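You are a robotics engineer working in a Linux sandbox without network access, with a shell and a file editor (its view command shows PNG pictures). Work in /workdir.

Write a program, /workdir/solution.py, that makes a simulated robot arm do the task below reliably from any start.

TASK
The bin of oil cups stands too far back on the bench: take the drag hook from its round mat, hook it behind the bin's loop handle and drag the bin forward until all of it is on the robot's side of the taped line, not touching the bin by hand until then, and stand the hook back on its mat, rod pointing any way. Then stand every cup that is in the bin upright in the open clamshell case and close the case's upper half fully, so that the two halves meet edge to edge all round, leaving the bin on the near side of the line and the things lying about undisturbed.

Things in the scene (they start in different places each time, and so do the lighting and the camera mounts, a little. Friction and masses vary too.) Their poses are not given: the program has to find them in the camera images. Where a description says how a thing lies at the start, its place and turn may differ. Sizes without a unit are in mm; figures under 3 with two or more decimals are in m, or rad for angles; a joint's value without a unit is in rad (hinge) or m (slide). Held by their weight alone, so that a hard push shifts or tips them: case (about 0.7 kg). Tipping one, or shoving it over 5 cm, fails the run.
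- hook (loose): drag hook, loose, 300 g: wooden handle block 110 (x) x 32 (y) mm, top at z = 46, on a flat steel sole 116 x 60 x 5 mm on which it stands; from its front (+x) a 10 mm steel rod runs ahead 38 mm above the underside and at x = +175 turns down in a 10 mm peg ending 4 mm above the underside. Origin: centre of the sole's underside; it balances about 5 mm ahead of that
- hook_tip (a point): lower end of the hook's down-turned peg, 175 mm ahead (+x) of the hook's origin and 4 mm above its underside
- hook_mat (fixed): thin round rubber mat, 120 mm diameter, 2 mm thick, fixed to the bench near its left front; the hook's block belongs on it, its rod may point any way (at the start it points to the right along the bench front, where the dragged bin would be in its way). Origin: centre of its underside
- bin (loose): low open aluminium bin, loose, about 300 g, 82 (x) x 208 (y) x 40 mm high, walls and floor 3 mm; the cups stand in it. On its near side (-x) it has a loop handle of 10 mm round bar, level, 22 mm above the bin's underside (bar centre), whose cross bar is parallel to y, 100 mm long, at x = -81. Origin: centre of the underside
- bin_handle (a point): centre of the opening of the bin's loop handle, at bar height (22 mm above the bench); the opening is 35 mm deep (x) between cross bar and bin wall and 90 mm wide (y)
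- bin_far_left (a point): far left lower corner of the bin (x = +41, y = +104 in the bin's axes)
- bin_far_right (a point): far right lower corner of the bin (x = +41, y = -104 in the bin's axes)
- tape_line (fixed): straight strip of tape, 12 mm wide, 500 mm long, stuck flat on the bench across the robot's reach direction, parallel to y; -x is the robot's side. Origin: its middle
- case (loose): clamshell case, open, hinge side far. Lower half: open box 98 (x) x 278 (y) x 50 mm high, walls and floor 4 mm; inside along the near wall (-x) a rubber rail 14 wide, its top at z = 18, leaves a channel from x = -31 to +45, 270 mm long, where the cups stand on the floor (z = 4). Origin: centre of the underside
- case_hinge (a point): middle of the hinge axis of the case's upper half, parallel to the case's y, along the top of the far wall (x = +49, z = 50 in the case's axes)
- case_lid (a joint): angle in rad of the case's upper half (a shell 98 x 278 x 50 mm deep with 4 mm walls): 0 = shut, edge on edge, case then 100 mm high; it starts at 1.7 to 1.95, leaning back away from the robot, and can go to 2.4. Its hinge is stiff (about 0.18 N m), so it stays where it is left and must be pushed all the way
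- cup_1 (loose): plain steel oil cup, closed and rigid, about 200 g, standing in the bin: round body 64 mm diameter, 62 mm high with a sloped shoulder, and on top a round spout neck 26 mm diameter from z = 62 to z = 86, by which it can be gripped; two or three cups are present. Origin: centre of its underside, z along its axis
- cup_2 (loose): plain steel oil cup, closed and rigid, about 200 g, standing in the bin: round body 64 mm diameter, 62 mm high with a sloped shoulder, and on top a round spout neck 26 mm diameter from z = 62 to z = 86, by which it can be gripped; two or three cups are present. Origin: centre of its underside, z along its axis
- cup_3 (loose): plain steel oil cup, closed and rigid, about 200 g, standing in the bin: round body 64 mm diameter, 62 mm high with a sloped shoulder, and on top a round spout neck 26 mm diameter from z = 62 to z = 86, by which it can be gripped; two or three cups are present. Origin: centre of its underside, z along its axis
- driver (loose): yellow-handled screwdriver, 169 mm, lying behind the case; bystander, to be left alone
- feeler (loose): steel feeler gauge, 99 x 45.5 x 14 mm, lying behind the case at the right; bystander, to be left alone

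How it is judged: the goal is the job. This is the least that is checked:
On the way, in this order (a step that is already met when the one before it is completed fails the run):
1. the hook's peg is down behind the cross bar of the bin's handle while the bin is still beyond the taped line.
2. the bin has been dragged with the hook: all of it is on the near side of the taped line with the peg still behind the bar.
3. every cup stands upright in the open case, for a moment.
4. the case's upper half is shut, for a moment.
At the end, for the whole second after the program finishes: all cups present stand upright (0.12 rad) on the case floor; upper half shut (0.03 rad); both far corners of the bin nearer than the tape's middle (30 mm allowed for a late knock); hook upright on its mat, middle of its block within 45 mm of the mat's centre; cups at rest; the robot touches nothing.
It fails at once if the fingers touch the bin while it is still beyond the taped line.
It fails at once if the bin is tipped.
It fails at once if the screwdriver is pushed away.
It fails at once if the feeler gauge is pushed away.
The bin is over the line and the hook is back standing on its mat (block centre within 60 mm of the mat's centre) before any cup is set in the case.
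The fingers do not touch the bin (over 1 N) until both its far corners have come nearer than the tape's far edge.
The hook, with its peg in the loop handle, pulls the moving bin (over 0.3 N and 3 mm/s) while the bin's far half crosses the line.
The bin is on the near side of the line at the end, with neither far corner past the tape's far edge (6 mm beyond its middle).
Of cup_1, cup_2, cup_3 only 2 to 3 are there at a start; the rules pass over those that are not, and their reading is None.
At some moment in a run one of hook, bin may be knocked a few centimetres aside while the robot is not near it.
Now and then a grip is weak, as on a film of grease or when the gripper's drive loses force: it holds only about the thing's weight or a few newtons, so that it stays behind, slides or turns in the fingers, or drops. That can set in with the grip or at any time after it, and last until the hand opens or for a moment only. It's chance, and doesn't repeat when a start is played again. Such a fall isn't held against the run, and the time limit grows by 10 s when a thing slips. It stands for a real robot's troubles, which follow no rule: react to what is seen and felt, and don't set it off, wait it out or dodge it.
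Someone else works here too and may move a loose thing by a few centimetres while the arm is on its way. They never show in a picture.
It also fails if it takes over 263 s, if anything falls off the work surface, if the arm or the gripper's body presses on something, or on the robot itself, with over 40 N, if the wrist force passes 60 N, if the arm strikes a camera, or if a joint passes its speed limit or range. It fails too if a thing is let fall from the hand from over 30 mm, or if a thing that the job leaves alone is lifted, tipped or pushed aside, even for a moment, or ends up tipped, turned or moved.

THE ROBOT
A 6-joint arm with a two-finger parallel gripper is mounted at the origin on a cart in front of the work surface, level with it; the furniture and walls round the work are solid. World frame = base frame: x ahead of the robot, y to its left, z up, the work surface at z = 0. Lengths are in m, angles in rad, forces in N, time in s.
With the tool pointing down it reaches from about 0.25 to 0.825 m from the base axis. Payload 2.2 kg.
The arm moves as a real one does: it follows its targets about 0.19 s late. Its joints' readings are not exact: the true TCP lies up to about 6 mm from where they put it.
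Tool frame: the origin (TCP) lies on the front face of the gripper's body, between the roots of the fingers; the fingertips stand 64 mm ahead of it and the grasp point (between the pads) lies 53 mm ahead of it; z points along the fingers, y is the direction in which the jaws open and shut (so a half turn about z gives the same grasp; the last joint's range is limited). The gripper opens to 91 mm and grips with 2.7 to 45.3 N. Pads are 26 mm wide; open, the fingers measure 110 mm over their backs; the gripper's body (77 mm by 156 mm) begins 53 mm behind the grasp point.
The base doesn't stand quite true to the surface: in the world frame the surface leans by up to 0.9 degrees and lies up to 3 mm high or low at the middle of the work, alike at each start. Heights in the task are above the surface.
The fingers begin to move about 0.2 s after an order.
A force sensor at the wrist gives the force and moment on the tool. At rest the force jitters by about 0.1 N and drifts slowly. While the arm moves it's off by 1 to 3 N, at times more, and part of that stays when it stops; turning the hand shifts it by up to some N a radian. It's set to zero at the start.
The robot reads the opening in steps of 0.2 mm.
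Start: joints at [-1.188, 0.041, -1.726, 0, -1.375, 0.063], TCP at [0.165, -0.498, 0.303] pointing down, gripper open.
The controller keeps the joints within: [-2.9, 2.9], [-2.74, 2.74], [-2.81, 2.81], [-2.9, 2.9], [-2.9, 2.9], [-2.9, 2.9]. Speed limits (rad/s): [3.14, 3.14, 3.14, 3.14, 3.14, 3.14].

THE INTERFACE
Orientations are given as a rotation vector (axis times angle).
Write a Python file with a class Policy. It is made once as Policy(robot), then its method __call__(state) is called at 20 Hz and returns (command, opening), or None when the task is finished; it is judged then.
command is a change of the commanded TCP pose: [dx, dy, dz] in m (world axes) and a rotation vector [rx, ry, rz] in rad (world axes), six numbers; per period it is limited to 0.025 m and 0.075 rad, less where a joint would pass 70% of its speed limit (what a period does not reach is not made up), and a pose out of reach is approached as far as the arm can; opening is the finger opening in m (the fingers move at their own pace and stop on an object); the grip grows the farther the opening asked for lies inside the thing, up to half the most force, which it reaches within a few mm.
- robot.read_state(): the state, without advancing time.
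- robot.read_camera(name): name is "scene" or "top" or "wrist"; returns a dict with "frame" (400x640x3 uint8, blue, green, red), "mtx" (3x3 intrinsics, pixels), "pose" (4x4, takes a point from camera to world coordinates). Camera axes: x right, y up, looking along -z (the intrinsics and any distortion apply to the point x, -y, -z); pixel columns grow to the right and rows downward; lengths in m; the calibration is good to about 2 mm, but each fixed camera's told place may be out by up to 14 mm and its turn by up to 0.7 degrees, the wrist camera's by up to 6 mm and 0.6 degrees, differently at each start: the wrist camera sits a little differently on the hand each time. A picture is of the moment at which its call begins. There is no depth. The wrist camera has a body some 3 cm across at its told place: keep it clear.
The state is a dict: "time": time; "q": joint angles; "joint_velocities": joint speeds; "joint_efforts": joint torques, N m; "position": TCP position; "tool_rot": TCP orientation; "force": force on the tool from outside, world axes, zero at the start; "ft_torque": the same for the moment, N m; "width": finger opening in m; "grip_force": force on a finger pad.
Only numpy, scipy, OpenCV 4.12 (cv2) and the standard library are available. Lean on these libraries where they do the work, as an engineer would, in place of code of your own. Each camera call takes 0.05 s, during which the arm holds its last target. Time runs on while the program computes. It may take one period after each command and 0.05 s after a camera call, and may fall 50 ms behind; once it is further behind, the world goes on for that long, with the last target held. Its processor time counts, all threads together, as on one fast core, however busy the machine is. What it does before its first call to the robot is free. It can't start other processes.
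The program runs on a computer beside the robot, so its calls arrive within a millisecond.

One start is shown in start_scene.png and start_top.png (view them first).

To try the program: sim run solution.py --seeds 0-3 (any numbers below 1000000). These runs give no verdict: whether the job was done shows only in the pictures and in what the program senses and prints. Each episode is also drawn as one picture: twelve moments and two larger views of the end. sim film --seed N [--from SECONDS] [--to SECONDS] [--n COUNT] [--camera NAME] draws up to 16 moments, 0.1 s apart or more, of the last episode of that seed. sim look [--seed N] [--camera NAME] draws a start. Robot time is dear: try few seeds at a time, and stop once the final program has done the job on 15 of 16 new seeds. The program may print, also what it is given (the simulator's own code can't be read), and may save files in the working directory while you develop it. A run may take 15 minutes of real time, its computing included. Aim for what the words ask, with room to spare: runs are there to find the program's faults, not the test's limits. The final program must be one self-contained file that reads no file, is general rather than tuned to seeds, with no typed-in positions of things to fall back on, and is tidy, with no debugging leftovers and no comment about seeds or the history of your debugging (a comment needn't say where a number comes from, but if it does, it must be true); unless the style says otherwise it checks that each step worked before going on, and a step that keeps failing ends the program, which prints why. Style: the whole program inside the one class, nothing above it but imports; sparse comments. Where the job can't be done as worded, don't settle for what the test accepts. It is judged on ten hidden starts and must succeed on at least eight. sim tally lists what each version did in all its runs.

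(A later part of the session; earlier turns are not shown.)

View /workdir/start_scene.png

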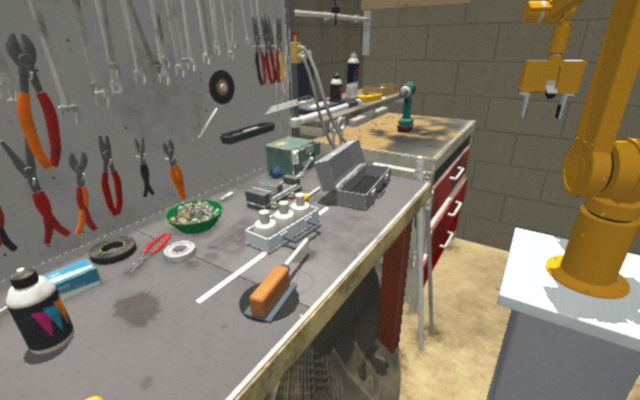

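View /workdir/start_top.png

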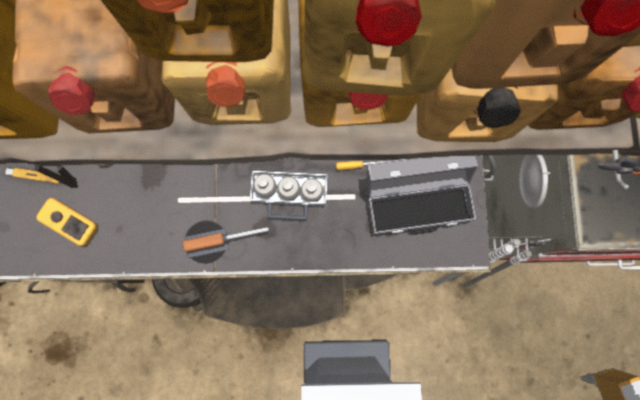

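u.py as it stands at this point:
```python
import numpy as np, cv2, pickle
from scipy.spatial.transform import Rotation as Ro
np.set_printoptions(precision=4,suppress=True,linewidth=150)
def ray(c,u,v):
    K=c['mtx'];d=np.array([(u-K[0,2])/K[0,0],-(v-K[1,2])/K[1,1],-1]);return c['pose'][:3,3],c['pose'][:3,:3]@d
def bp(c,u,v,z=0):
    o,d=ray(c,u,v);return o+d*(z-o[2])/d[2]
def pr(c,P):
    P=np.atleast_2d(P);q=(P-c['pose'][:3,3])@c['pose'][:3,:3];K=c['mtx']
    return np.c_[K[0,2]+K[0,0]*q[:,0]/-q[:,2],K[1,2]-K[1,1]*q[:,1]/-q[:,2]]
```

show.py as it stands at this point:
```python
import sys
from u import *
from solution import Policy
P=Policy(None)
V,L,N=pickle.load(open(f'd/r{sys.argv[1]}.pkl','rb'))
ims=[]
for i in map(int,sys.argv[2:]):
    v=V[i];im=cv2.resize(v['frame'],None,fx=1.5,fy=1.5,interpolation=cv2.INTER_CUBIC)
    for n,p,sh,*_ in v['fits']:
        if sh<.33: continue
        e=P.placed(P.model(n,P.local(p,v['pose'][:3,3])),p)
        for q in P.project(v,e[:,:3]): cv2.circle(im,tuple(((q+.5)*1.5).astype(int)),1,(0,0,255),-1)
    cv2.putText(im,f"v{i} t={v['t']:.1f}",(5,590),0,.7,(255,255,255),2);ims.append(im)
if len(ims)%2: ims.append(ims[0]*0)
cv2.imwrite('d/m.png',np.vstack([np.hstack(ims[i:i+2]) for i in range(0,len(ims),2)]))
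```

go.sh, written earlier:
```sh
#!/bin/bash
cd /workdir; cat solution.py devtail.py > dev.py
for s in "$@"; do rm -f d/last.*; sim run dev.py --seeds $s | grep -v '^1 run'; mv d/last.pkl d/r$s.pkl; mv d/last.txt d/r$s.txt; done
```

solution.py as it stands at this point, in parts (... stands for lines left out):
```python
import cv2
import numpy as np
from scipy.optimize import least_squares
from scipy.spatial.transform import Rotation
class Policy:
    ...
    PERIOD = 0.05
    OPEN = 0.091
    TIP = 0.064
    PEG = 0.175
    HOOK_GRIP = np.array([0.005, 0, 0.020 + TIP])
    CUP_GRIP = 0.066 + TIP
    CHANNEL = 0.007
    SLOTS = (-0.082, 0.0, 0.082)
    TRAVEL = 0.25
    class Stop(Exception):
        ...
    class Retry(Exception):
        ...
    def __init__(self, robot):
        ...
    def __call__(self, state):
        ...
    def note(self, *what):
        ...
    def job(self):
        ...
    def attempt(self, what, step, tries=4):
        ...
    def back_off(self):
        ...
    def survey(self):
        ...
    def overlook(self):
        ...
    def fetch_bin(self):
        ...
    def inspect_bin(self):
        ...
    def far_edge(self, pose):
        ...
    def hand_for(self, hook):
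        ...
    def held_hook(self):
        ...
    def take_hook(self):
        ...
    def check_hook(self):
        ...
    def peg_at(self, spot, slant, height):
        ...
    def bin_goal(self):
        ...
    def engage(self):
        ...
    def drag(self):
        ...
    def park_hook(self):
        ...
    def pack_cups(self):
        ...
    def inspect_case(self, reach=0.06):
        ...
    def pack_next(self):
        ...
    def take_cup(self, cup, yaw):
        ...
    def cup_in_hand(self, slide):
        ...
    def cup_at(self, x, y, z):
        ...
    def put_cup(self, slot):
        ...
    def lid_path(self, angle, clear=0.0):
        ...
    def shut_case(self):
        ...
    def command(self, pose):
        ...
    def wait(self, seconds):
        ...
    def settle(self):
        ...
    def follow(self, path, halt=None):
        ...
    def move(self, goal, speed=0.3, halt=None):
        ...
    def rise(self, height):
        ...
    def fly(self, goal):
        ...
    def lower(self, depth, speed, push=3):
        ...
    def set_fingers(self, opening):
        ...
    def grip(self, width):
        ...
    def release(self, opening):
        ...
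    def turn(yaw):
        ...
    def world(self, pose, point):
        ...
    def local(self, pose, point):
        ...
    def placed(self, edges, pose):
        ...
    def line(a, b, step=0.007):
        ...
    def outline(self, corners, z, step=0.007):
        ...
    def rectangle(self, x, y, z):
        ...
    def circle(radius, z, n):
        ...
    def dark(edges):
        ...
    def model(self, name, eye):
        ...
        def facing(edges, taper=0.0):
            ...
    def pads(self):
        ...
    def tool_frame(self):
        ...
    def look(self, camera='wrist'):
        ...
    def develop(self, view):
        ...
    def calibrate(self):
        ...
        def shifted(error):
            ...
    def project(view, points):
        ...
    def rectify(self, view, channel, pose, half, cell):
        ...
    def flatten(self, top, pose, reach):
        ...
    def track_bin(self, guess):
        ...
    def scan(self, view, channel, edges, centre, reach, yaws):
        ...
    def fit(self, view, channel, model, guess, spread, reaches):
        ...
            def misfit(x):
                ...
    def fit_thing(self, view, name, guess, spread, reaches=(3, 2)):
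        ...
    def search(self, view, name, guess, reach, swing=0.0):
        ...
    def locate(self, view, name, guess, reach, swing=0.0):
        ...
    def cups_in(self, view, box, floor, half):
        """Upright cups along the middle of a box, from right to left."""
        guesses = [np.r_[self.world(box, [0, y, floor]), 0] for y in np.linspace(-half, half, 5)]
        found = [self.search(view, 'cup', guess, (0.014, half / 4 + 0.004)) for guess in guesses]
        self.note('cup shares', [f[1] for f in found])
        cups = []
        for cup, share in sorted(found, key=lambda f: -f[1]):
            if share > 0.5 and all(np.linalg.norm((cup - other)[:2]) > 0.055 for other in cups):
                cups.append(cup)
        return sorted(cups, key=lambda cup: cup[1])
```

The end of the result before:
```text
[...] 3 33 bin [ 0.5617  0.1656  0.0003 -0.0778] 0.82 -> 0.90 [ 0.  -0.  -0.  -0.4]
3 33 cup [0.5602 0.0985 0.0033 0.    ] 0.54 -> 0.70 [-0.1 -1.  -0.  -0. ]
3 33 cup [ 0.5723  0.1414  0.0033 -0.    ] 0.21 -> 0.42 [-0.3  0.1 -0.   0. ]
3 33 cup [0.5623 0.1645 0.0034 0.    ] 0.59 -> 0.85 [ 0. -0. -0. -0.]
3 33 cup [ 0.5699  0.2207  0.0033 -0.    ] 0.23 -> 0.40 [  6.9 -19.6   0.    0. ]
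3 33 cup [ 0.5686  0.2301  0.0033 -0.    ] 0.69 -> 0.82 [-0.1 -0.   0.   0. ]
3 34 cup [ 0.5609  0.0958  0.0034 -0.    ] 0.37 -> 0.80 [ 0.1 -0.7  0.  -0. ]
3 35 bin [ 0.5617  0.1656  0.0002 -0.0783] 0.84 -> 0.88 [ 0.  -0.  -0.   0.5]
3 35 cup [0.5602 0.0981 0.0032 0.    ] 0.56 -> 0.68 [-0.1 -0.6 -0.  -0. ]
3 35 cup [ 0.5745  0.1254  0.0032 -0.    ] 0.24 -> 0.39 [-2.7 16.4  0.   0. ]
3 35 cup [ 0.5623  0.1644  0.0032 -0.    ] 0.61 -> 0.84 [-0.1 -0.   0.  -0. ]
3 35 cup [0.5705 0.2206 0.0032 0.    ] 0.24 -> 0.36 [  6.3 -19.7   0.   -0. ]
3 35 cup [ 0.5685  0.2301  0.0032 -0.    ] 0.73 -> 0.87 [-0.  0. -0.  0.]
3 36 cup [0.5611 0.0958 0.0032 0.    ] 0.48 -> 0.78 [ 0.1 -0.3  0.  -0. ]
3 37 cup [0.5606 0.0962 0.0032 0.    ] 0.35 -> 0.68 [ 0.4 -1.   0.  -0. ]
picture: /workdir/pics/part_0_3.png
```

```bash
cd /workdir; sed -i 's/if share > 0.5 and all/if share > 0.55 and all/' solution.py; ./go.sh 3 7; tail -n +30 d/r3.txt | grep -v shares; echo; echo; grep -v shares d/r7.txt
```

```text
seed 3: ran (120.05 s, 2.65 s of it while the program computed)
  peaks (forces smoothed over 0.04 s; joint_speed as a share of its limit): {'wrist_N': 29.7, 'joint_speed': 0.44}; upsets: ['case was moved 25 mm at 3.2 s', 'bin knocked at 32.2 s']
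  printed:
    28 s, bringing the bin forward: the hook has slid in the fingers
    42 s, packing a cup: the thing has slipped from the fingers
seed 3 drawn, picture: /workdir/pics/film_28_3.png
seed 7: ran (89.92 s, 1.97 s of it while the program computed)
  peaks (forces smoothed over 0.04 s; joint_speed as a share of its limit): {'wrist_N': 14.62, 'joint_speed': 0.41}; upsets: ['hook knocked at 33.9 s']
seed 7 drawn, picture: /workdir/pics/film_29_7.png
 23.57 v20 track [ 0.5795  0.1657 -0.0036 -0.0717] [0. 0. 0. 0.] 0.6491
 23.57 v20 drag [ 0.5795  0.1657 -0.0036 -0.0717] [-0.0061  0.    ] [-0.083  -0.0078]
 24.12 v21 hook in hand [-0.0011  0.0023 -0.0002] 0.0514 0.6597
 24.12 v22 track [ 0.5734  0.1657 -0.0036 -0.0717] [0. 0. 0. 0.] 0.6446
 24.12 v22 drag [ 0.5734  0.1657 -0.0036 -0.0717] [0. 0.] [-0.083  -0.0078]
 28.47 v23 hook in hand [-0.0015 -0.0005  0.0115] 0.0365 0.5208
 33.87 v24 bin [ 0.5735  0.1657 -0.0028 -0.0708] [0.0001 0.0001 0.0008 0.0009] 0.9329
 34.02 v26 hook [0.5419 0.3901 0.0402 3.1814] [ 0.0027 -0.0068 -0.      0.0398] 0.5285
 34.02 v26 short -0.0280 astray [ 0.0027 -0.0068]
 35.42 v27 bin [ 0.5733  0.1658  0.0002 -0.0692] [-0.0002  0.0001  0.003   0.0016] 0.8659
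 37.97 v28 cup [0.5733 0.0955 0.0032 0.    ] [ 0.0011 -0.0023  0.     -0.    ] 0.8167
 38.87 v29 cup [0.5732 0.0956 0.0032 0.    ] [-0.0001  0.0001  0.     -0.    ] 0.7167
 41.07 v29 grip 0.0244 8.1298
 41.07 v30 cup in hand [ 0.0001 -0.0001 -0.13  ] 0.7000
 47.67 v31 bin [ 0.5733  0.1659  0.0001 -0.0682] [-0.     0.    -0.     0.001] 0.8537
 50.18 v32 cup [ 0.5705  0.0983  0.0031 -0.    ] [ 0.0009 -0.0025  0.     -0.    ] 0.7667
 51.08 v33 cup [ 0.5704  0.0985  0.0032 -0.    ] [-0.0002  0.0002  0.     -0.    ] 0.7333
 53.28 v33 grip 0.0242 22.6590
 53.28 v34 cup in hand [ 0.0008 -0.0001 -0.13  ] 0.6939
 56.48 v35 case [ 0.5669 -0.1625 -0.0033  0.0341] [ 0.0012 -0.0005 -0.0003  0.0014] 0.9496
 58.88 v36 case [ 0.5655 -0.1626 -0.002   0.0331] [-0.0014 -0.0001  0.0013 -0.001 ] 0.8611
 58.88 v37 cup in hand [ 0.0005 -0.0003 -0.1308] 0.5714
 62.68 v37 cup down [ 0.0007 -0.0003 -0.001 ]
 65.73 v38 case [ 0.5661 -0.1618 -0.0028  0.0315] [ 0.0007  0.0008 -0.0008 -0.0016] 0.9419
 65.73 v39 in case [array([ 0.0088, -0.0823,  0.004 ]), array([0.007, 0.043, 0.004])]
 67.77 v40 bin [ 0.5733  0.1658  0.0002 -0.0681] [ 0.     -0.      0.0001  0.0002] 0.8598
 70.24 v41 cup [0.5751 0.1624 0.0032 0.    ] [ 0.0013 -0.0023  0.      0.    ] 0.7667
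 71.14 v42 cup [0.575  0.1624 0.0033 0.    ] [-0.0001 -0.      0.      0.    ] 0.7000
 73.34 v42 grip 0.0244 22.6483
 73.34 v43 cup in hand [ 0.0003 -0.0004 -0.13  ] 0.6531
 76.54 v44 case [ 0.5671 -0.1624 -0.003   0.0344] [ 0.0009 -0.0005 -0.0001  0.003 ] 0.9399
 78.34 v45 case [ 0.5657 -0.1619 -0.0031  0.0348] [-0.0013  0.0005 -0.0002  0.0004] 0.8531
 78.34 v46 cup in hand [-0.0001 -0.0005 -0.1311] 0.5417
 82.14 v46 cup down [ 0.0007 -0.0005 -0.0001]
 84.99 v47 case [ 0.5659 -0.1619 -0.0028  0.0317] [ 0.0002  0.      0.0003 -0.0031] 0.9244
 84.99 v48 in case [array([ 0.0089, -0.0822,  0.004 ]), array([ 0.0084, -0.0001,  0.004 ])]
 87.01 v49 bin [ 0.5733  0.1659  0.0002 -0.0685] [-0.      0.     -0.     -0.0004] 0.8476
 89.57 v50 cup [ 0.5808  0.2282  0.0032 -0.    ] [ 0.0011 -0.0022  0.     -0.    ] 0.8167
 90.47 v51 cup [0.5808 0.2279 0.0032 0.    ] [ 0.0001 -0.0003  0.      0.    ] 0.7167
 92.67 v51 grip 0.0246 22.6070
 92.67 v52 cup in hand [ 0.0004 -0.0003 -0.13  ] 0.6200
 95.87 v53 case [ 0.5666 -0.1627 -0.0039  0.0335] [ 0.0007 -0.0008 -0.0011  0.0018] 0.9302
 97.17 v54 case [ 0.5661 -0.1618 -0.0047  0.0321] [-0.0006  0.0009 -0.0008 -0.0014] 0.8194
 97.17 v55 cup in hand [ 0.0008 -0.0004 -0.1291] 0.5625
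100.72 v55 cup down [ 0.0009 -0.0005  0.0035]
103.77 v56 case [ 0.5658 -0.1618 -0.0034  0.0351] [-0.0003 -0.0001  0.0012  0.003 ] 0.8430
103.77 v57 in case [array([ 0.0087, -0.0825,  0.004 ])]
104.53 v58 case [ 0.5661 -0.1618 -0.0029  0.0316] [ 0.0003  0.      0.0006 -0.0036] 0.9186
114.98 v59 gap 0.0024
118.43 v61 bin [ 0.5735  0.1659 -0.0031 -0.0708] [ 0.0002  0.     -0.0033 -0.0024] 0.9634
118.58 v63 hook [0.5371 0.3944 0.0402 3.191 ] [-0.0048  0.0042  0.      0.0096] 0.5606
118.58 v63 short -0.0280 astray [-0.0021 -0.0026]


  0.10 v0 mount [-0.0005  0.0029  0.0017  0.0042] 0.9756
  0.10 v1 case [ 0.5889 -0.105  -0.     -0.0604] [ 0.0089 -0.105  -0.     -0.0604] 0.9419
  0.10 v1 hook [ 0.578   0.3197 -0.     -1.5936] [-0.002   0.3197 -0.     -1.5936] 1.0000
  0.10 v1 mat [ 0.5793  0.3189 -0.     -1.5936] [ 0.0013 -0.0008 -0.     -0.    ] 0.7429
  4.52 v2 case [ 0.5866 -0.101  -0.0034 -0.0531] [-0.0023  0.0039 -0.0034  0.0073] 0.8837
  6.22 v3 bin [ 0.7118  0.2179  0.0004 -0.0344] [ 0.0025  0.059   0.0004 -0.0344] 0.8537
  6.22 v3 tape [0.6558 0.2649 0.0004 0.0001] [-0.0161 -0.003  -0.      0.0001] 0.5000
  6.22 v3 tape 0.6558 cups [array([ 0.    , -0.0004,  0.003 ]), array([0.    , 0.0657, 0.003 ])]
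  7.91 v4 mat [ 0.5759  0.3245  0.0013 -1.5936] [-0.0035  0.0056  0.0013 -0.    ] 0.7714
  8.31 v5 bin [ 0.7122  0.2186 -0.0023 -0.0342] [ 0.0004  0.0006 -0.0027  0.0002] 0.9268
  8.46 v7 hook [ 0.5728  0.3238 -0.     -1.5884] [-0.0052  0.0041 -0.      0.0051] 0.9130
  8.46 v7 short 0.1010 astray [-0.003  -0.0007]
 11.11 v8 hook [ 0.5771  0.3236  0.0033 -1.5902] [ 0.0043 -0.0003 -0.     -0.0018] 0.9677
 12.21 v9 hook [ 0.5768  0.3239  0.0033 -1.5891] [-0.0003  0.0004  0.      0.0011] 0.8130
 14.56 v9 grip 0.0320 22.6546
 15.51 v10 hook in hand [-0.0015 -0.0002 -0.0025] 0.0031 0.7986
 15.51 v11 track [ 0.7122  0.2186 -0.0023 -0.0342] [0. 0. 0. 0.] 0.9462
 16.76 v12 hook in hand [-0.0013 -0.     -0.0008] -0.0055 0.6944
 16.76 v13 track [ 0.7122  0.2186 -0.0023 -0.0342] [0. 0. 0. 0.] 0.9445
 18.81 v14 hook in hand [-0.0016  0.0001 -0.0012] -0.0051 0.6944
 19.46 v14 drag [ 0.7122  0.2186 -0.0023 -0.0342] [-0.129  -0.0592] [-0.071  -0.0169]
 20.56 v15 hook in hand [-0.0026  0.0008 -0.0005] 0.0073 0.6944
 20.56 v16 track [ 0.6723  0.199  -0.0023 -0.0142] [0.0001 0.008  0.     0.02  ] 0.6744
 20.56 v16 drag [ 0.6723  0.199  -0.0023 -0.0142] [-0.087  -0.0397] [-0.0713 -0.0235]
 22.46 v17 hook in hand [-0.0017  0.0012 -0.0006] 0.0016 0.6944
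 22.46 v18 track [ 0.6359  0.169  -0.0023 -0.1742] [ 0.0036 -0.0027  0.     -0.16  ] 0.5669
 22.46 v18 drag [ 0.6359  0.169  -0.0023 -0.1742] [-0.0666 -0.0097] [-0.0707 -0.0325]
 23.51 v19 hook in hand [-0.001   0.0009 -0.0016] 0.0075 0.6944
 23.51 v20 track [ 0.6008  0.1534 -0.0023 -0.1742] [ 0.0049 -0.0069  0.      0.    ] 0.5806
 23.51 v20 drag [ 0.6008  0.1534 -0.0023 -0.1742] [-0.0314  0.006 ] [-0.0767 -0.0265]
 24.86 v21 hook in hand [-0.0012  0.0006 -0.0018] 0.0061 0.6944
 24.86 v22 track [ 0.5705  0.1516 -0.0023 -0.2742] [ 0.0011 -0.0107  0.     -0.1   ] 0.4331
 24.86 v22 drag [ 0.5705  0.1516 -0.0023 -0.2742] [-0.0104  0.0077] [-0.0776 -0.0241]
 25.76 v23 hook in hand [-0.0003 -0.0004 -0.0026] 0.0032 0.7292
 25.76 v24 track [ 0.5582  0.1543 -0.0023 -0.3342] [-0.002  -0.0057  0.     -0.06  ] 0.4465
 25.76 v24 drag [ 0.5582  0.1543 -0.0023 -0.3342] [-0.0032  0.0051] [-0.0761 -0.0227]
 29.41 v25 hook in hand [-0.0013 -0.0001 -0.0023] 0.0074 0.8681
 31.76 v25 parked [ 0.0003 -0.0004  0.0017  0.    ]
 34.31 v26 bin [ 0.5555  0.1549 -0.001  -0.4139] [-0.0026  0.0006  0.0013 -0.0797] 0.9207
 34.46 v28 hook [0.5436 0.3212 0.0033 3.2895] [-0.0322 -0.0198  0.      0.1479] 0.4795
 34.46 v28 short -0.0208 astray [-0.0322 -0.0033]
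 35.91 v29 bin [ 0.5555  0.1555  0.0004 -0.4133] [-0.      0.0007  0.0014  0.0006] 1.0000
 38.83 v30 cup [0.5576 0.1524 0.0034 0.    ] [ 0.0022 -0.0024  0.     -0.    ] 0.8197
 39.73 v31 cup [0.5573 0.1525 0.0034 0.    ] [-0.0003  0.0001  0.      0.    ] 0.7458
 41.93 v31 grip 0.0244 22.5773
 41.93 v32 cup in hand [ 0.0008 -0.0002 -0.13  ] 0.7600
 45.18 v33 case [ 0.5879 -0.1008 -0.0024 -0.0537] [ 0.0013  0.0003  0.001  -0.0006] 0.9884
 47.58 v34 case [ 0.5867 -0.1016 -0.0025 -0.0537] [-0.0013 -0.0008 -0.0001 -0.    ] 0.8562
 47.58 v35 cup in hand [ 0.0004 -0.0005 -0.131 ] 0.5490
 51.38 v35 cup down [ 0.0008 -0.0003 -0.001 ]
 54.43 v36 case [ 0.5871 -0.1009 -0.0026 -0.0532] [ 0.0005  0.0007 -0.0001  0.0005] 0.8547
 54.43 v37 in case [array([ 0.0085, -0.0827,  0.004 ])]
 56.35 v38 bin [ 0.5555  0.1555  0.0004 -0.4132] [ 0.     -0.      0.      0.0001] 1.0000
 59.23 v39 cup [0.5847 0.2131 0.0034 0.    ] [ 0.0027 -0.0026  0.      0.    ] 0.7419
 60.12 v40 cup [0.5842 0.213  0.0034 0.    ] [-0.0005 -0.      0.      0.    ] 0.7458
 62.33 v40 grip 0.0246 22.5742
 62.33 v41 cup in hand [ 0.0006 -0.0003 -0.13  ] 0.7800
 65.67 v42 case [ 0.5881 -0.1008 -0.0023 -0.0515] [0.0009 0.0001 0.0003 0.0017] 0.9884
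 67.47 v43 case [ 0.5871 -0.1007 -0.0028 -0.0523] [-0.001   0.0001 -0.0005 -0.0008] 0.8345
 67.47 v44 cup in hand [ 0.0005 -0.0004 -0.1303] 0.5490
 71.22 v44 cup down [ 0.0006 -0.0008  0.0004]
 74.08 v45 case [ 0.5872 -0.1009 -0.0025 -0.0539] [ 0.0001 -0.0002  0.0003 -0.0016] 0.8430
 74.08 v46 in case [array([ 0.0085, -0.0828,  0.004 ]), array([ 0.0079, -0.0004,  0.004 ]), array([-0.0068,  0.0725,  0.004 ])]
 74.72 v47 case [ 0.5871 -0.1009 -0.0026 -0.0535] [-0.0001 -0.     -0.0001  0.0004] 0.8488
 85.12 v48 gap 0.0025
 88.33 v50 bin [ 0.5556  0.155  -0.0008 -0.4141] [ 0.0001 -0.0005 -0.0013 -0.001 ] 0.8963
 88.47 v52 hook [0.5439 0.3225 0.0033 3.2268] [ 0.0003  0.0013 -0.     -0.0627] 0.7927
 88.47 v52 short -0.0208 astray [-0.0319 -0.002 ]
```

View /workdir/pics/film_28_3.png

View /workdir/pics/film_29_7.png

```bash
cd /workdir; cat > tr.py <<'E'
import sys
from u import *
V,L,N=pickle.load(open(f'd/r{sys.argv[1]}.pkl','rb'));a,b=float(sys.argv[2]),float(sys.argv[3]);k=int(sys.argv[4]) if len(sys.argv)>4 else 2
for l in [l for l in L if a<=l['time']<=b][::k]: print(f"{l['time']:.2f}",(l['position']*1000).round(1),((l['target'][:3]-l['position'])*1000).round(1),l['force'].round(1),l['ft_torque'].round(2),f"w{l['width']*1000:.1f} g{l['grip_force']:.1f}")
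E
python3 tr.py 3 39.8 43 2; echo; python3 tr.py 3 107 116 5; echo; python3 tr.py 7 19 26.5 4; python3 show.py 3 23 56 60 55 47 26
```

View /workdir/d/m.png

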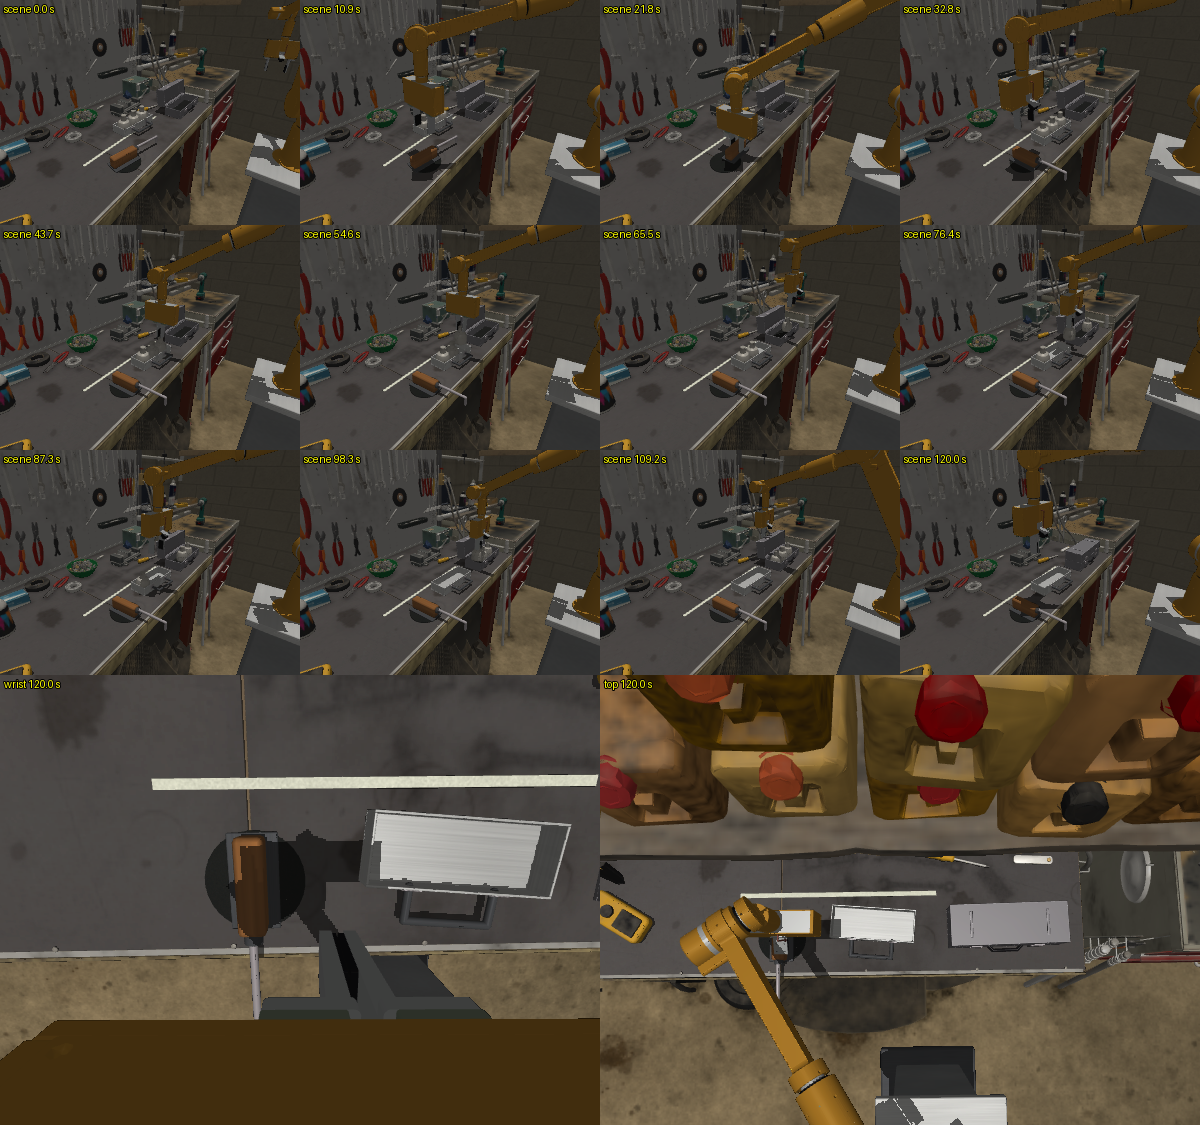

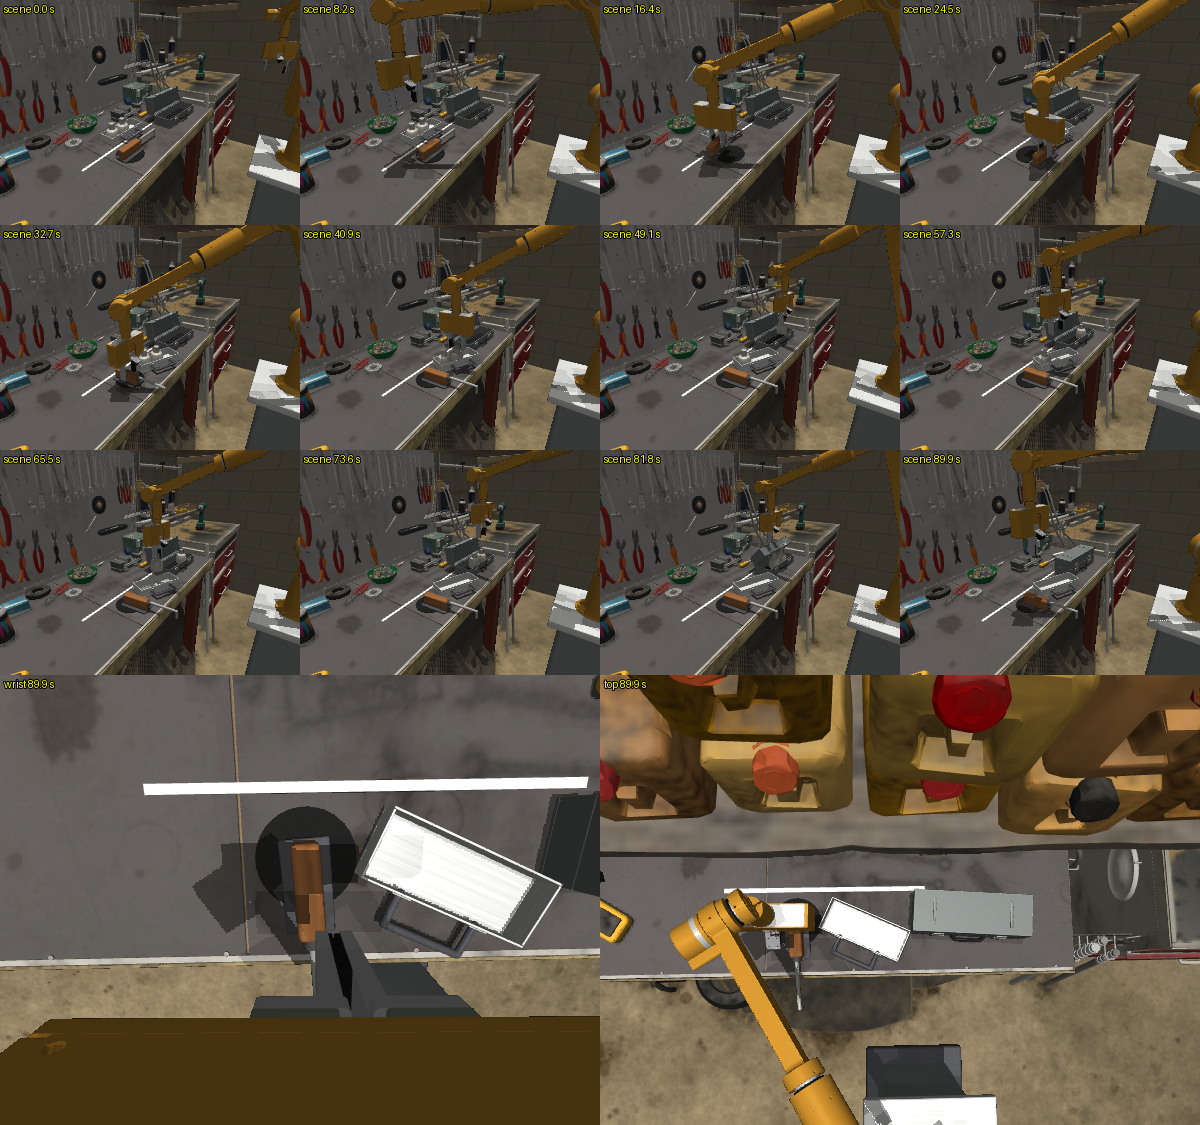

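```text
39.82 [573.3  95.2 148.9] [-0.1  0.4 -8.8] [-0.6 -0.   0.1] [ 0.03  0.   -0.  ] w60.0 g0.0
39.92 [573.3  95.2 145.5] [-0.1  0.4 -8.8] [-0.3 -0.4  0.1] [0.03 0.01 0.01] w60.0 g0.0
40.02 [573.3  95.2 142. ] [-0.1  0.4 -8.8] [-0.6 -0.6  0.3] [ 0.02  0.01 -0.  ] w60.0 g0.0
40.12 [573.3  95.2 138.6] [-0.1  0.4 -5.4] [-0.4 -0.4  0. ] [0.02 0.01 0.  ] w60.0 g0.0
40.22 [573.2  95.2 135.7] [ 0.1  0.4 -2.5] [-0.3 -0.2 -0.1] [ 0.03  0.   -0.  ] w60.0 g0.0
40.32 [573.2  95.2 134.4] [ 0.   0.4 -1.2] [-0.4  0.   0. ] [ 0.03  0.01 -0.  ] w60.0 g0.0
40.42 [573.3  95.2 134.3] [-0.1  0.4 -1.1] [-0.5 -0.5  0. ] [ 0.03  0.   -0.01] w60.0 g0.0
40.52 [573.3  95.2 134.2] [-0.1  0.4 -1. ] [-0.5 -0.3 -0.1] [0.03 0.01 0.  ] w60.0 g0.0
40.62 [573.3  95.2 134.1] [-0.1  0.4 -0.9] [-0.5 -0.5  0. ] [0.03 0.01 0.  ] w53.2 g0.0
40.72 [573.3  95.3 134.1] [-0.1  0.4 -0.9] [-0.2 -0.2 -0. ] [0.02 0.   0.  ] w42.6 g0.0
40.82 [573.3  95.2 134.1] [-0.1  0.4 -0.9] [-0.3 -0.4  0. ] [0.04 0.01 0.  ] w31.6 g0.0
40.92 [573.3  95.2 134.1] [-0.1  0.4 -0.9] [-1.2 -0.4  0.5] [-0.    0.21 -0.  ] w24.4 g22.6
41.02 [573.3  95.2 134.1] [-0.1  0.4 -0.8] [-1.2 -0.5  0.6] [0.01 0.21 0.  ] w24.4 g22.6
41.17 [573.3  95.2 134.1] [-0.1  0.4  1.1] [-0.  -0.2  0. ] [ 0.02  0.01 -0.02] w24.6 g5.3
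41.27 [573.3  95.2 134.1] [-0.1  0.4  6.5] [-0.3 -0.4  0.1] [ 0.04  0.   -0.02] w24.6 g5.3
41.37 [573.3  95.2 134.1] [-0.1  0.4 14.2] [-0.3 -0.1  0. ] [ 0.03 -0.   -0.02] w24.6 g5.3
41.47 [571.9  94.9 135.4] [ 1.3  0.7 22. ] [ 0.5 -0.5 -0.5] [ 0.05 -0.2  -0.01] w24.4 g5.3
41.57 [569.9  94.4 141. ] [ 3.3  1.2 26.1] [ 0.6 -0.  -0.8] [ 0.03 -0.2  -0.  ] w24.2 g5.3
41.67 [570.5  94.6 151.1] [ 2.7  1.1 25.1] [-0.3 -0.4 -0.9] [ 0.02 -0.1  -0.01] w23.4 g5.3
41.77 [571.8  94.9 162.5] [ 1.4  0.7 13.6] [-0.  -0.6 -0.2] [ 0.03  0.   -0.  ] w12.0 g0.0
41.87 [572.9  95.1 171.6] [0.3 0.5 4.6] [-0.  -0.6  0.3] [ 0.03 -0.    0.  ] w10.2 g0.0
41.97 [573.2  95.2 175.4] [-0.   0.5  0.8] [-0.1 -0.2  0.2] [ 0.03  0.01 -0.  ] w10.0 g0.0
42.07 [573.1  95.2 176.1] [0.1 0.5 0. ] [-0.2 -0.6 -0.2] [0.03 0.01 0.01] w10.0 g0.0
42.17 [573.   95.2 176.4] [ 0.2  0.4 -2.2] [-0.2 -0.2 -0.2] [0.02 0.01 0.  ] w10.0 g0.0
42.27 [573.1  95.2 176.4] [ 0.1  0.4 -4.2] [-0.2 -0.5 -0. ] [0.03 0.01 0.  ] w10.0 g0.0
42.37 [573.1  95.2 176.4] [ 0.1  0.5 -6.2] [-0.3 -0.4 -0.2] [0.03 0.01 0.  ] w10.0 g0.0
42.47 [573.2  95.2 176.4] [ 0.   0.4 -8.1] [-0.7 -0.5 -0.3] [0.02 0.03 0.  ] w10.0 g0.0
42.57 [574.5  95.5 176.2] [-1.3  0.1 -9.9] [-0.4 -0.2  0.1] [0.03 0.01 0.  ] w10.0 g0.0
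42.67 [575.3  95.7 174.3] [-2.1 -0.1 -9.9] [-0.3 -0.2  0.4] [0.03 0.01 0.  ] w10.0 g0.0
42.77 [576.   95.9 172.1] [-2.8 -0.2 -9.7] [ 0.2 -0.3  0.4] [ 0.03 -0.01  0.  ] w10.0 g0.0
42.87 [575.1  95.6 168.5] [-1.9  0.  -8.1] [-0.4 -0.1 -0.3] [0.03 0.   0.01] w10.0 g0.0
42.97 [574.2  95.4 165.2] [-1.   0.2 -6.7] [-0.3 -0.1  0.1] [0.04 0.01 0.01] w10.0 g0.0

107.03 [ 726.4 -156.9  212.8] [-0.1  0.1 -9.5] [-0.2  0.3  0.4] [ 0.02 -0.01 -0.  ] w0.4 g0.0
107.28 [ 726.3 -156.9  203.2] [-0.   0.1 -9.6] [-0.2  0.6 -0.2] [ 0.03 -0.01  0.01] w0.4 g0.0
107.53 [ 726.3 -156.9  193.8] [-0.1  0.1 -9.7] [0.3 0.2 0.1] [ 0.02 -0.01 -0.  ] w0.4 g0.0
107.78 [ 726.4 -156.9  184.1] [-0.1  0.1 -9.7] [-0.2  0.1  0.2] [ 0.02 -0.02 -0.  ] w0.4 g0.0
108.03 [ 726.3 -157.1  174.6] [-0.1  0.4 -7.9] [-0.1  0.2 -0.2] [ 0.01 -0.01  0.  ] w0.4 g0.0
108.28 [ 726.2 -157.1  168. ] [-0.5  0.3 -1.3] [-0.1  0.   0.1] [ 0.02 -0.01 -0.  ] w0.4 g0.0
108.53 [ 724.4 -156.8  164.5] [-8.2 -0.3  2.2] [-0.1 -0.3 -0.4] [ 0.02 -0.03  0.  ] w0.4 g0.0
108.78 [ 716.5 -155.4  165.6] [-5.2 -1.8  4.5] [ 0.  -0.2  0. ] [0.02 0.   0.  ] w0.4 g0.0
109.03 [ 711.1 -156.3  171.4] [-8.  -1.2  6.7] [ 0.2  0.1 -0.4] [ 0.02 -0.01  0.  ] w0.4 g0.0
109.28 [ 703.6 -157.9  179.6] [-9.5  0.1  5.7] [ 0.1  0.  -0.3] [ 0.02 -0.01  0.01] w0.4 g0.0
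109.53 [ 693.9 -158.3  186.6] [-9.4  0.2  5. ] [-0.3  0.1 -0.2] [ 0.02 -0.01  0.  ] w0.4 g0.0
109.78 [ 684.3 -158.5  192.9] [-9.7  0.1  4.2] [ 2.2  0.1 -1.1] [-0.05 -0.42 -0.  ] w0.4 g1.1
110.03 [ 674.3 -158.9  198.5] [-9.1  0.2  3.1] [ 2.8 -0.5 -0.8] [-0.1  -0.52  0.01] w0.4 g1.3
110.28 [ 664.6 -159.2  203.1] [-9.2  0.2  1.9] [ 2.7 -0.7  0.4] [-0.16 -0.54  0.01] w0.4 g1.4
110.53 [ 654.  -159.5  206.5] [-8.8  0.2  0.9] [ 2.8 -1.5  1.4] [-0.28 -0.54  0.02] w0.4 g1.5
110.78 [ 644.2 -159.8  208.5] [-9.3  0.1  0.1] [ 2.7 -1.1  1.9] [-0.22 -0.48  0.02] w0.4 g1.5
111.03 [ 634.1 -160.   209.7] [-9.6  0.  -0.9] [ 2.7 -0.9  2.1] [-0.19 -0.41  0.01] w0.4 g1.6
111.28 [ 623.7 -160.3  209.7] [-9.6  0.  -1.8] [ 2.1 -0.4  3.1] [-0.12 -0.32  0.01] w0.4 g1.6
111.53 [ 613.3 -160.6  208.6] [-9.5 -0.1 -2.7] [ 1.6 -0.2  3.5] [-0.04 -0.22  0.  ] w0.4 g1.5
111.78 [ 603.1 -160.9  206.4] [-9.2 -0.1 -3.7] [0.8 0.1 3.3] [-0.05 -0.13  0.01] w0.4 g1.5
112.03 [ 593.1 -161.2  203.1] [-8.8 -0.1 -4.6] [0.  0.1 3.2] [ 0.01 -0.04  0.  ] w0.4 g1.4
112.28 [ 583.6 -161.4  198.8] [-8.3 -0.1 -5.4] [-0.3  0.5  3. ] [ 0.07  0.03 -0.01] w0.4 g1.3
112.53 [ 574.6 -161.6  193.5] [-7.8 -0.2 -6.2] [-0.3  0.8  2.9] [ 0.15  0.05 -0.01] w0.4 g1.1
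112.78 [ 566.3 -161.9  187.3] [-7.2 -0.2 -7. ] [-0.3  1.3  2. ] [ 0.23  0.03 -0.02] w0.4 g0.9
113.03 [ 558.7 -162.2  180.4] [-6.6 -0.1 -7.8] [-0.3  1.3  1.4] [ 0.25 -0.04 -0.01] w0.4 g0.7
113.28 [ 551.8 -162.5  172.7] [-2.3  0.2 -3.5] [0.4 1.  0.6] [ 0.14 -0.11 -0.01] w0.4 g0.4
113.53 [ 549.7 -162.7  170.3] [-0.2  0.3 -1. ] [0.6 0.4 0.8] [ 0.09 -0.09 -0.01] w0.4 g0.4
113.78 [ 549.7 -162.7  170.1] [-0.1  0.3 -1.7] [0.5 0.5 0.9] [ 0.07 -0.09 -0.  ] w0.4 g0.4
114.03 [ 549.4 -162.6  169.6] [ 0.1  0.3 -3.1] [-0.8  0.2  1.8] [0.03 0.2  0.  ] w0.4 g0.9
114.28 [ 549.6 -162.7  169. ] [-0.1  0.3 -4.4] [-1.7  0.2  2.3] [0.07 0.35 0.01] w0.4 g1.1
114.53 [ 549.7 -162.7  166.7] [-0.2  0.4 -4. ] [-1.5  0.   2.5] [0.01 0.35 0.01] w0.4 g1.1
114.78 [ 549.5 -162.7  163.6] [ 0.   0.3 -2.9] [-2.7  0.5  6.4] [0.12 0.53 0.02] w0.4 g3.4
115.03 [ 549.5 -162.7  163.5] [-0.   0.   4.7] [-5.6  1.3 13.2] [0.32 1.09 0.04] w0.4 g6.5
115.28 [ 547.2 -162.1  165.6] [ 2.3 -0.6 41.4] [-0.3  0.5 -1.3] [ 0.03  0.01 -0.  ] w0.4 g0.0
115.53 [ 548.6 -162.4  207.3] [ 0.9 -0.3 42.6] [ 0.1  1.  -0.2] [ 0.02 -0.03  0.  ] w0.4 g0.0
115.78 [ 549.3 -162.6  247.4] [ 0.2 -0.1 12.6] [0.2 0.1 0.4] [ 0.02 -0.01 -0.  ] w0.4 g0.0

19.01 [607.1 367.6  92.3] [-3.   0.2 -0.9] [-0.7 -0.6 -2.8] [0.03 0.03 0.  ] w32.0 g22.6
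19.21 [603.9 367.2  88.7] [-5.   0.8  2.6] [-0.2 -0.3 -3.7] [ 0.04 -0.    0.  ] w32.0 g22.6
19.41 [599.1 367.3  89.4] [-3.1  0.8  1.9] [-0.8 -0.7 -3.1] [0.03 0.02 0.  ] w32.0 g22.6
19.61 [596.7 367.7  91.5] [-2.4 -3.5 -0.2] [ 1.3 -0.3 -4.1] [ 0.17 -0.31  0.32] w32.0 g22.7
19.81 [594.8 366.4  92.7] [ -4.2 -10.5  -1.4] [ 3.3  1.  -4.2] [ 0.48 -0.68  0.66] w32.0 g22.7
20.01 [590.2 359.3  92.4] [ -3.1 -11.1  -1.1] [ 2.9  1.4 -4. ] [ 0.55 -0.68  0.68] w32.0 g22.7
20.21 [587.6 350.4  92.4] [-1.5 -4.4 -1.1] [ 4.1  3.5 -2.7] [ 0.65 -0.87  0.84] w32.0 g22.8
20.41 [586.8 347.1  93.2] [-0.7 -1.2 -1.9] [ 3.9  3.2 -3.2] [ 0.68 -0.9   0.84] w32.0 g22.8
20.71 [586.7 346.7  93.2] [-1.1 -1.1 -1.9] [ 4.   3.1 -2.9] [ 0.68 -0.94  0.87] w32.0 g22.8
20.91 [586.2 346.4  93.2] [-4.3 -3.2 -1.9] [ 4.4  3.6 -2.9] [ 0.71 -0.96  0.88] w32.0 g22.8
21.11 [583.1 344.3  93.2] [-7.7 -5.2 -1.9] [ 4.6  3.4 -2.7] [ 0.68 -0.97  0.88] w32.0 g22.8
21.31 [577.3 340.4  93.2] [-9.7 -6.3 -1.8] [ 4.7  2.9 -3.3] [ 0.62 -0.95  0.86] w32.0 g22.8
21.51 [569.7 335.4  93.1] [-10.5  -6.7  -1.8] [ 4.2  2.5 -2.9] [ 0.57 -0.94  0.85] w32.0 g22.8
21.71 [561.5 330.1  93.1] [-9.9 -6.2 -1.8] [ 4.4  1.9 -3.1] [ 0.53 -0.94  0.85] w32.0 g22.8
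21.91 [553.8 325.   93.1] [-8.  -4.8 -1.8] [ 4.5  2.2 -3.2] [ 0.49 -0.92  0.83] w32.0 g22.8
22.11 [547.7 321.   93.1] [-4.9 -2.6 -1.8] [ 4.3  1.9 -2.8] [ 0.46 -0.9   0.83] w32.0 g22.8
22.31 [544.3 318.7  93.2] [-1.6 -0.5 -1.8] [ 4.1  1.7 -2.8] [ 0.45 -0.89  0.82] w32.0 g22.8
22.61 [543.6 318.3  93.1] [-2.2 -0.8 -1.8] [ 4.2  2.1 -3.1] [ 0.49 -0.92  0.83] w32.0 g22.8
22.81 [542.4 317.4  93.1] [-8.  -4.3 -1.8] [ 4.8  1.9 -3.1] [ 0.42 -0.97  0.86] w32.0 g22.8
23.01 [536.5 313.6  93. ] [-6.6 -3.3 -1.7] [ 3.9  0.8 -3.3] [ 0.27 -0.89  0.79] w32.0 g22.8
23.21 [531.5 310.3  92.9] [-1.6  0.  -1.5] [ 3.8  0.9 -2.8] [ 0.18 -0.82  0.75] w32.0 g22.8
23.41 [530.7 309.7  92.5] [-0.8  0.5 -1.2] [ 4.3  0.7 -2.7] [ 0.14 -0.91  0.82] w32.0 g22.8
23.71 [530.5 309.6  92.4] [-2.6  1.2 -1. ] [ 4.5  1.1 -2.6] [ 0.15 -0.95  0.83] w32.0 g22.8
23.91 [529.7 309.1  92.5] [-8.6  3.7 -1.1] [ 4.6  1.4 -2.6] [ 0.26 -0.99  0.84] w32.0 g22.8
24.11 [524.  309.5  92.2] [-12.2   6.   -0.9] [ 4.5 -0.3 -2.2] [-0.07 -0.92  0.82] w32.0 g22.8
24.31 [514.4 313.   92.1] [-11.    4.9  -0.8] [ 4.3 -0.9 -1.7] [-0.19 -0.86  0.79] w32.0 g22.8
24.51 [505.2 316.7  92.2] [-6.5  2.5 -0.9] [ 3.9 -0.9 -2.2] [-0.19 -0.87  0.8 ] w32.0 g22.8
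24.71 [499.9 318.6  92.3] [-1.4  0.7 -0.9] [ 3.8 -1.  -2.1] [-0.19 -0.88  0.81] w32.0 g22.8
25.01 [498.8 318.9  92.2] [ 1.3  2.  -0.9] [ 4.6 -0.6 -2. ] [-0.18 -0.94  0.86] w32.0 g22.8
25.21 [498.6 319.3  92.2] [ 6.3  6.5 -0.9] [ 4.9 -0.2 -1.6] [-0.14 -1.    0.9 ] w32.0 g22.8
25.41 [501.7 322.2  91.4] [ 3.3  3.6 -0.1] [ 3.1 -2.8 -1.4] [-0.63 -0.63  0.66] w32.0 g22.7
25.61 [503.6 324.   91.4] [ 1.3  1.8 -0.1] [ 1.2 -3.3 -1.8] [-0.64 -0.33  0.41] w32.0 g22.7
25.91 [504.7 325.3  91.8] [ 2.   0.3 -0.4] [ 0.4 -2.1 -3. ] [-0.29 -0.2   0.25] w32.0 g22.6
26.11 [505.9 326.4  92.1] [ 6.9 -1.  -0.8] [-0.7 -0.5 -3.1] [0.03 0.03 0.01] w32.0 g22.6
26.31 [510.3 327.5  92.2] [ 3.  -2.2  1.8] [-0.6 -0.1 -3. ] [0.04 0.   0.02] w32.0 g22.6
```

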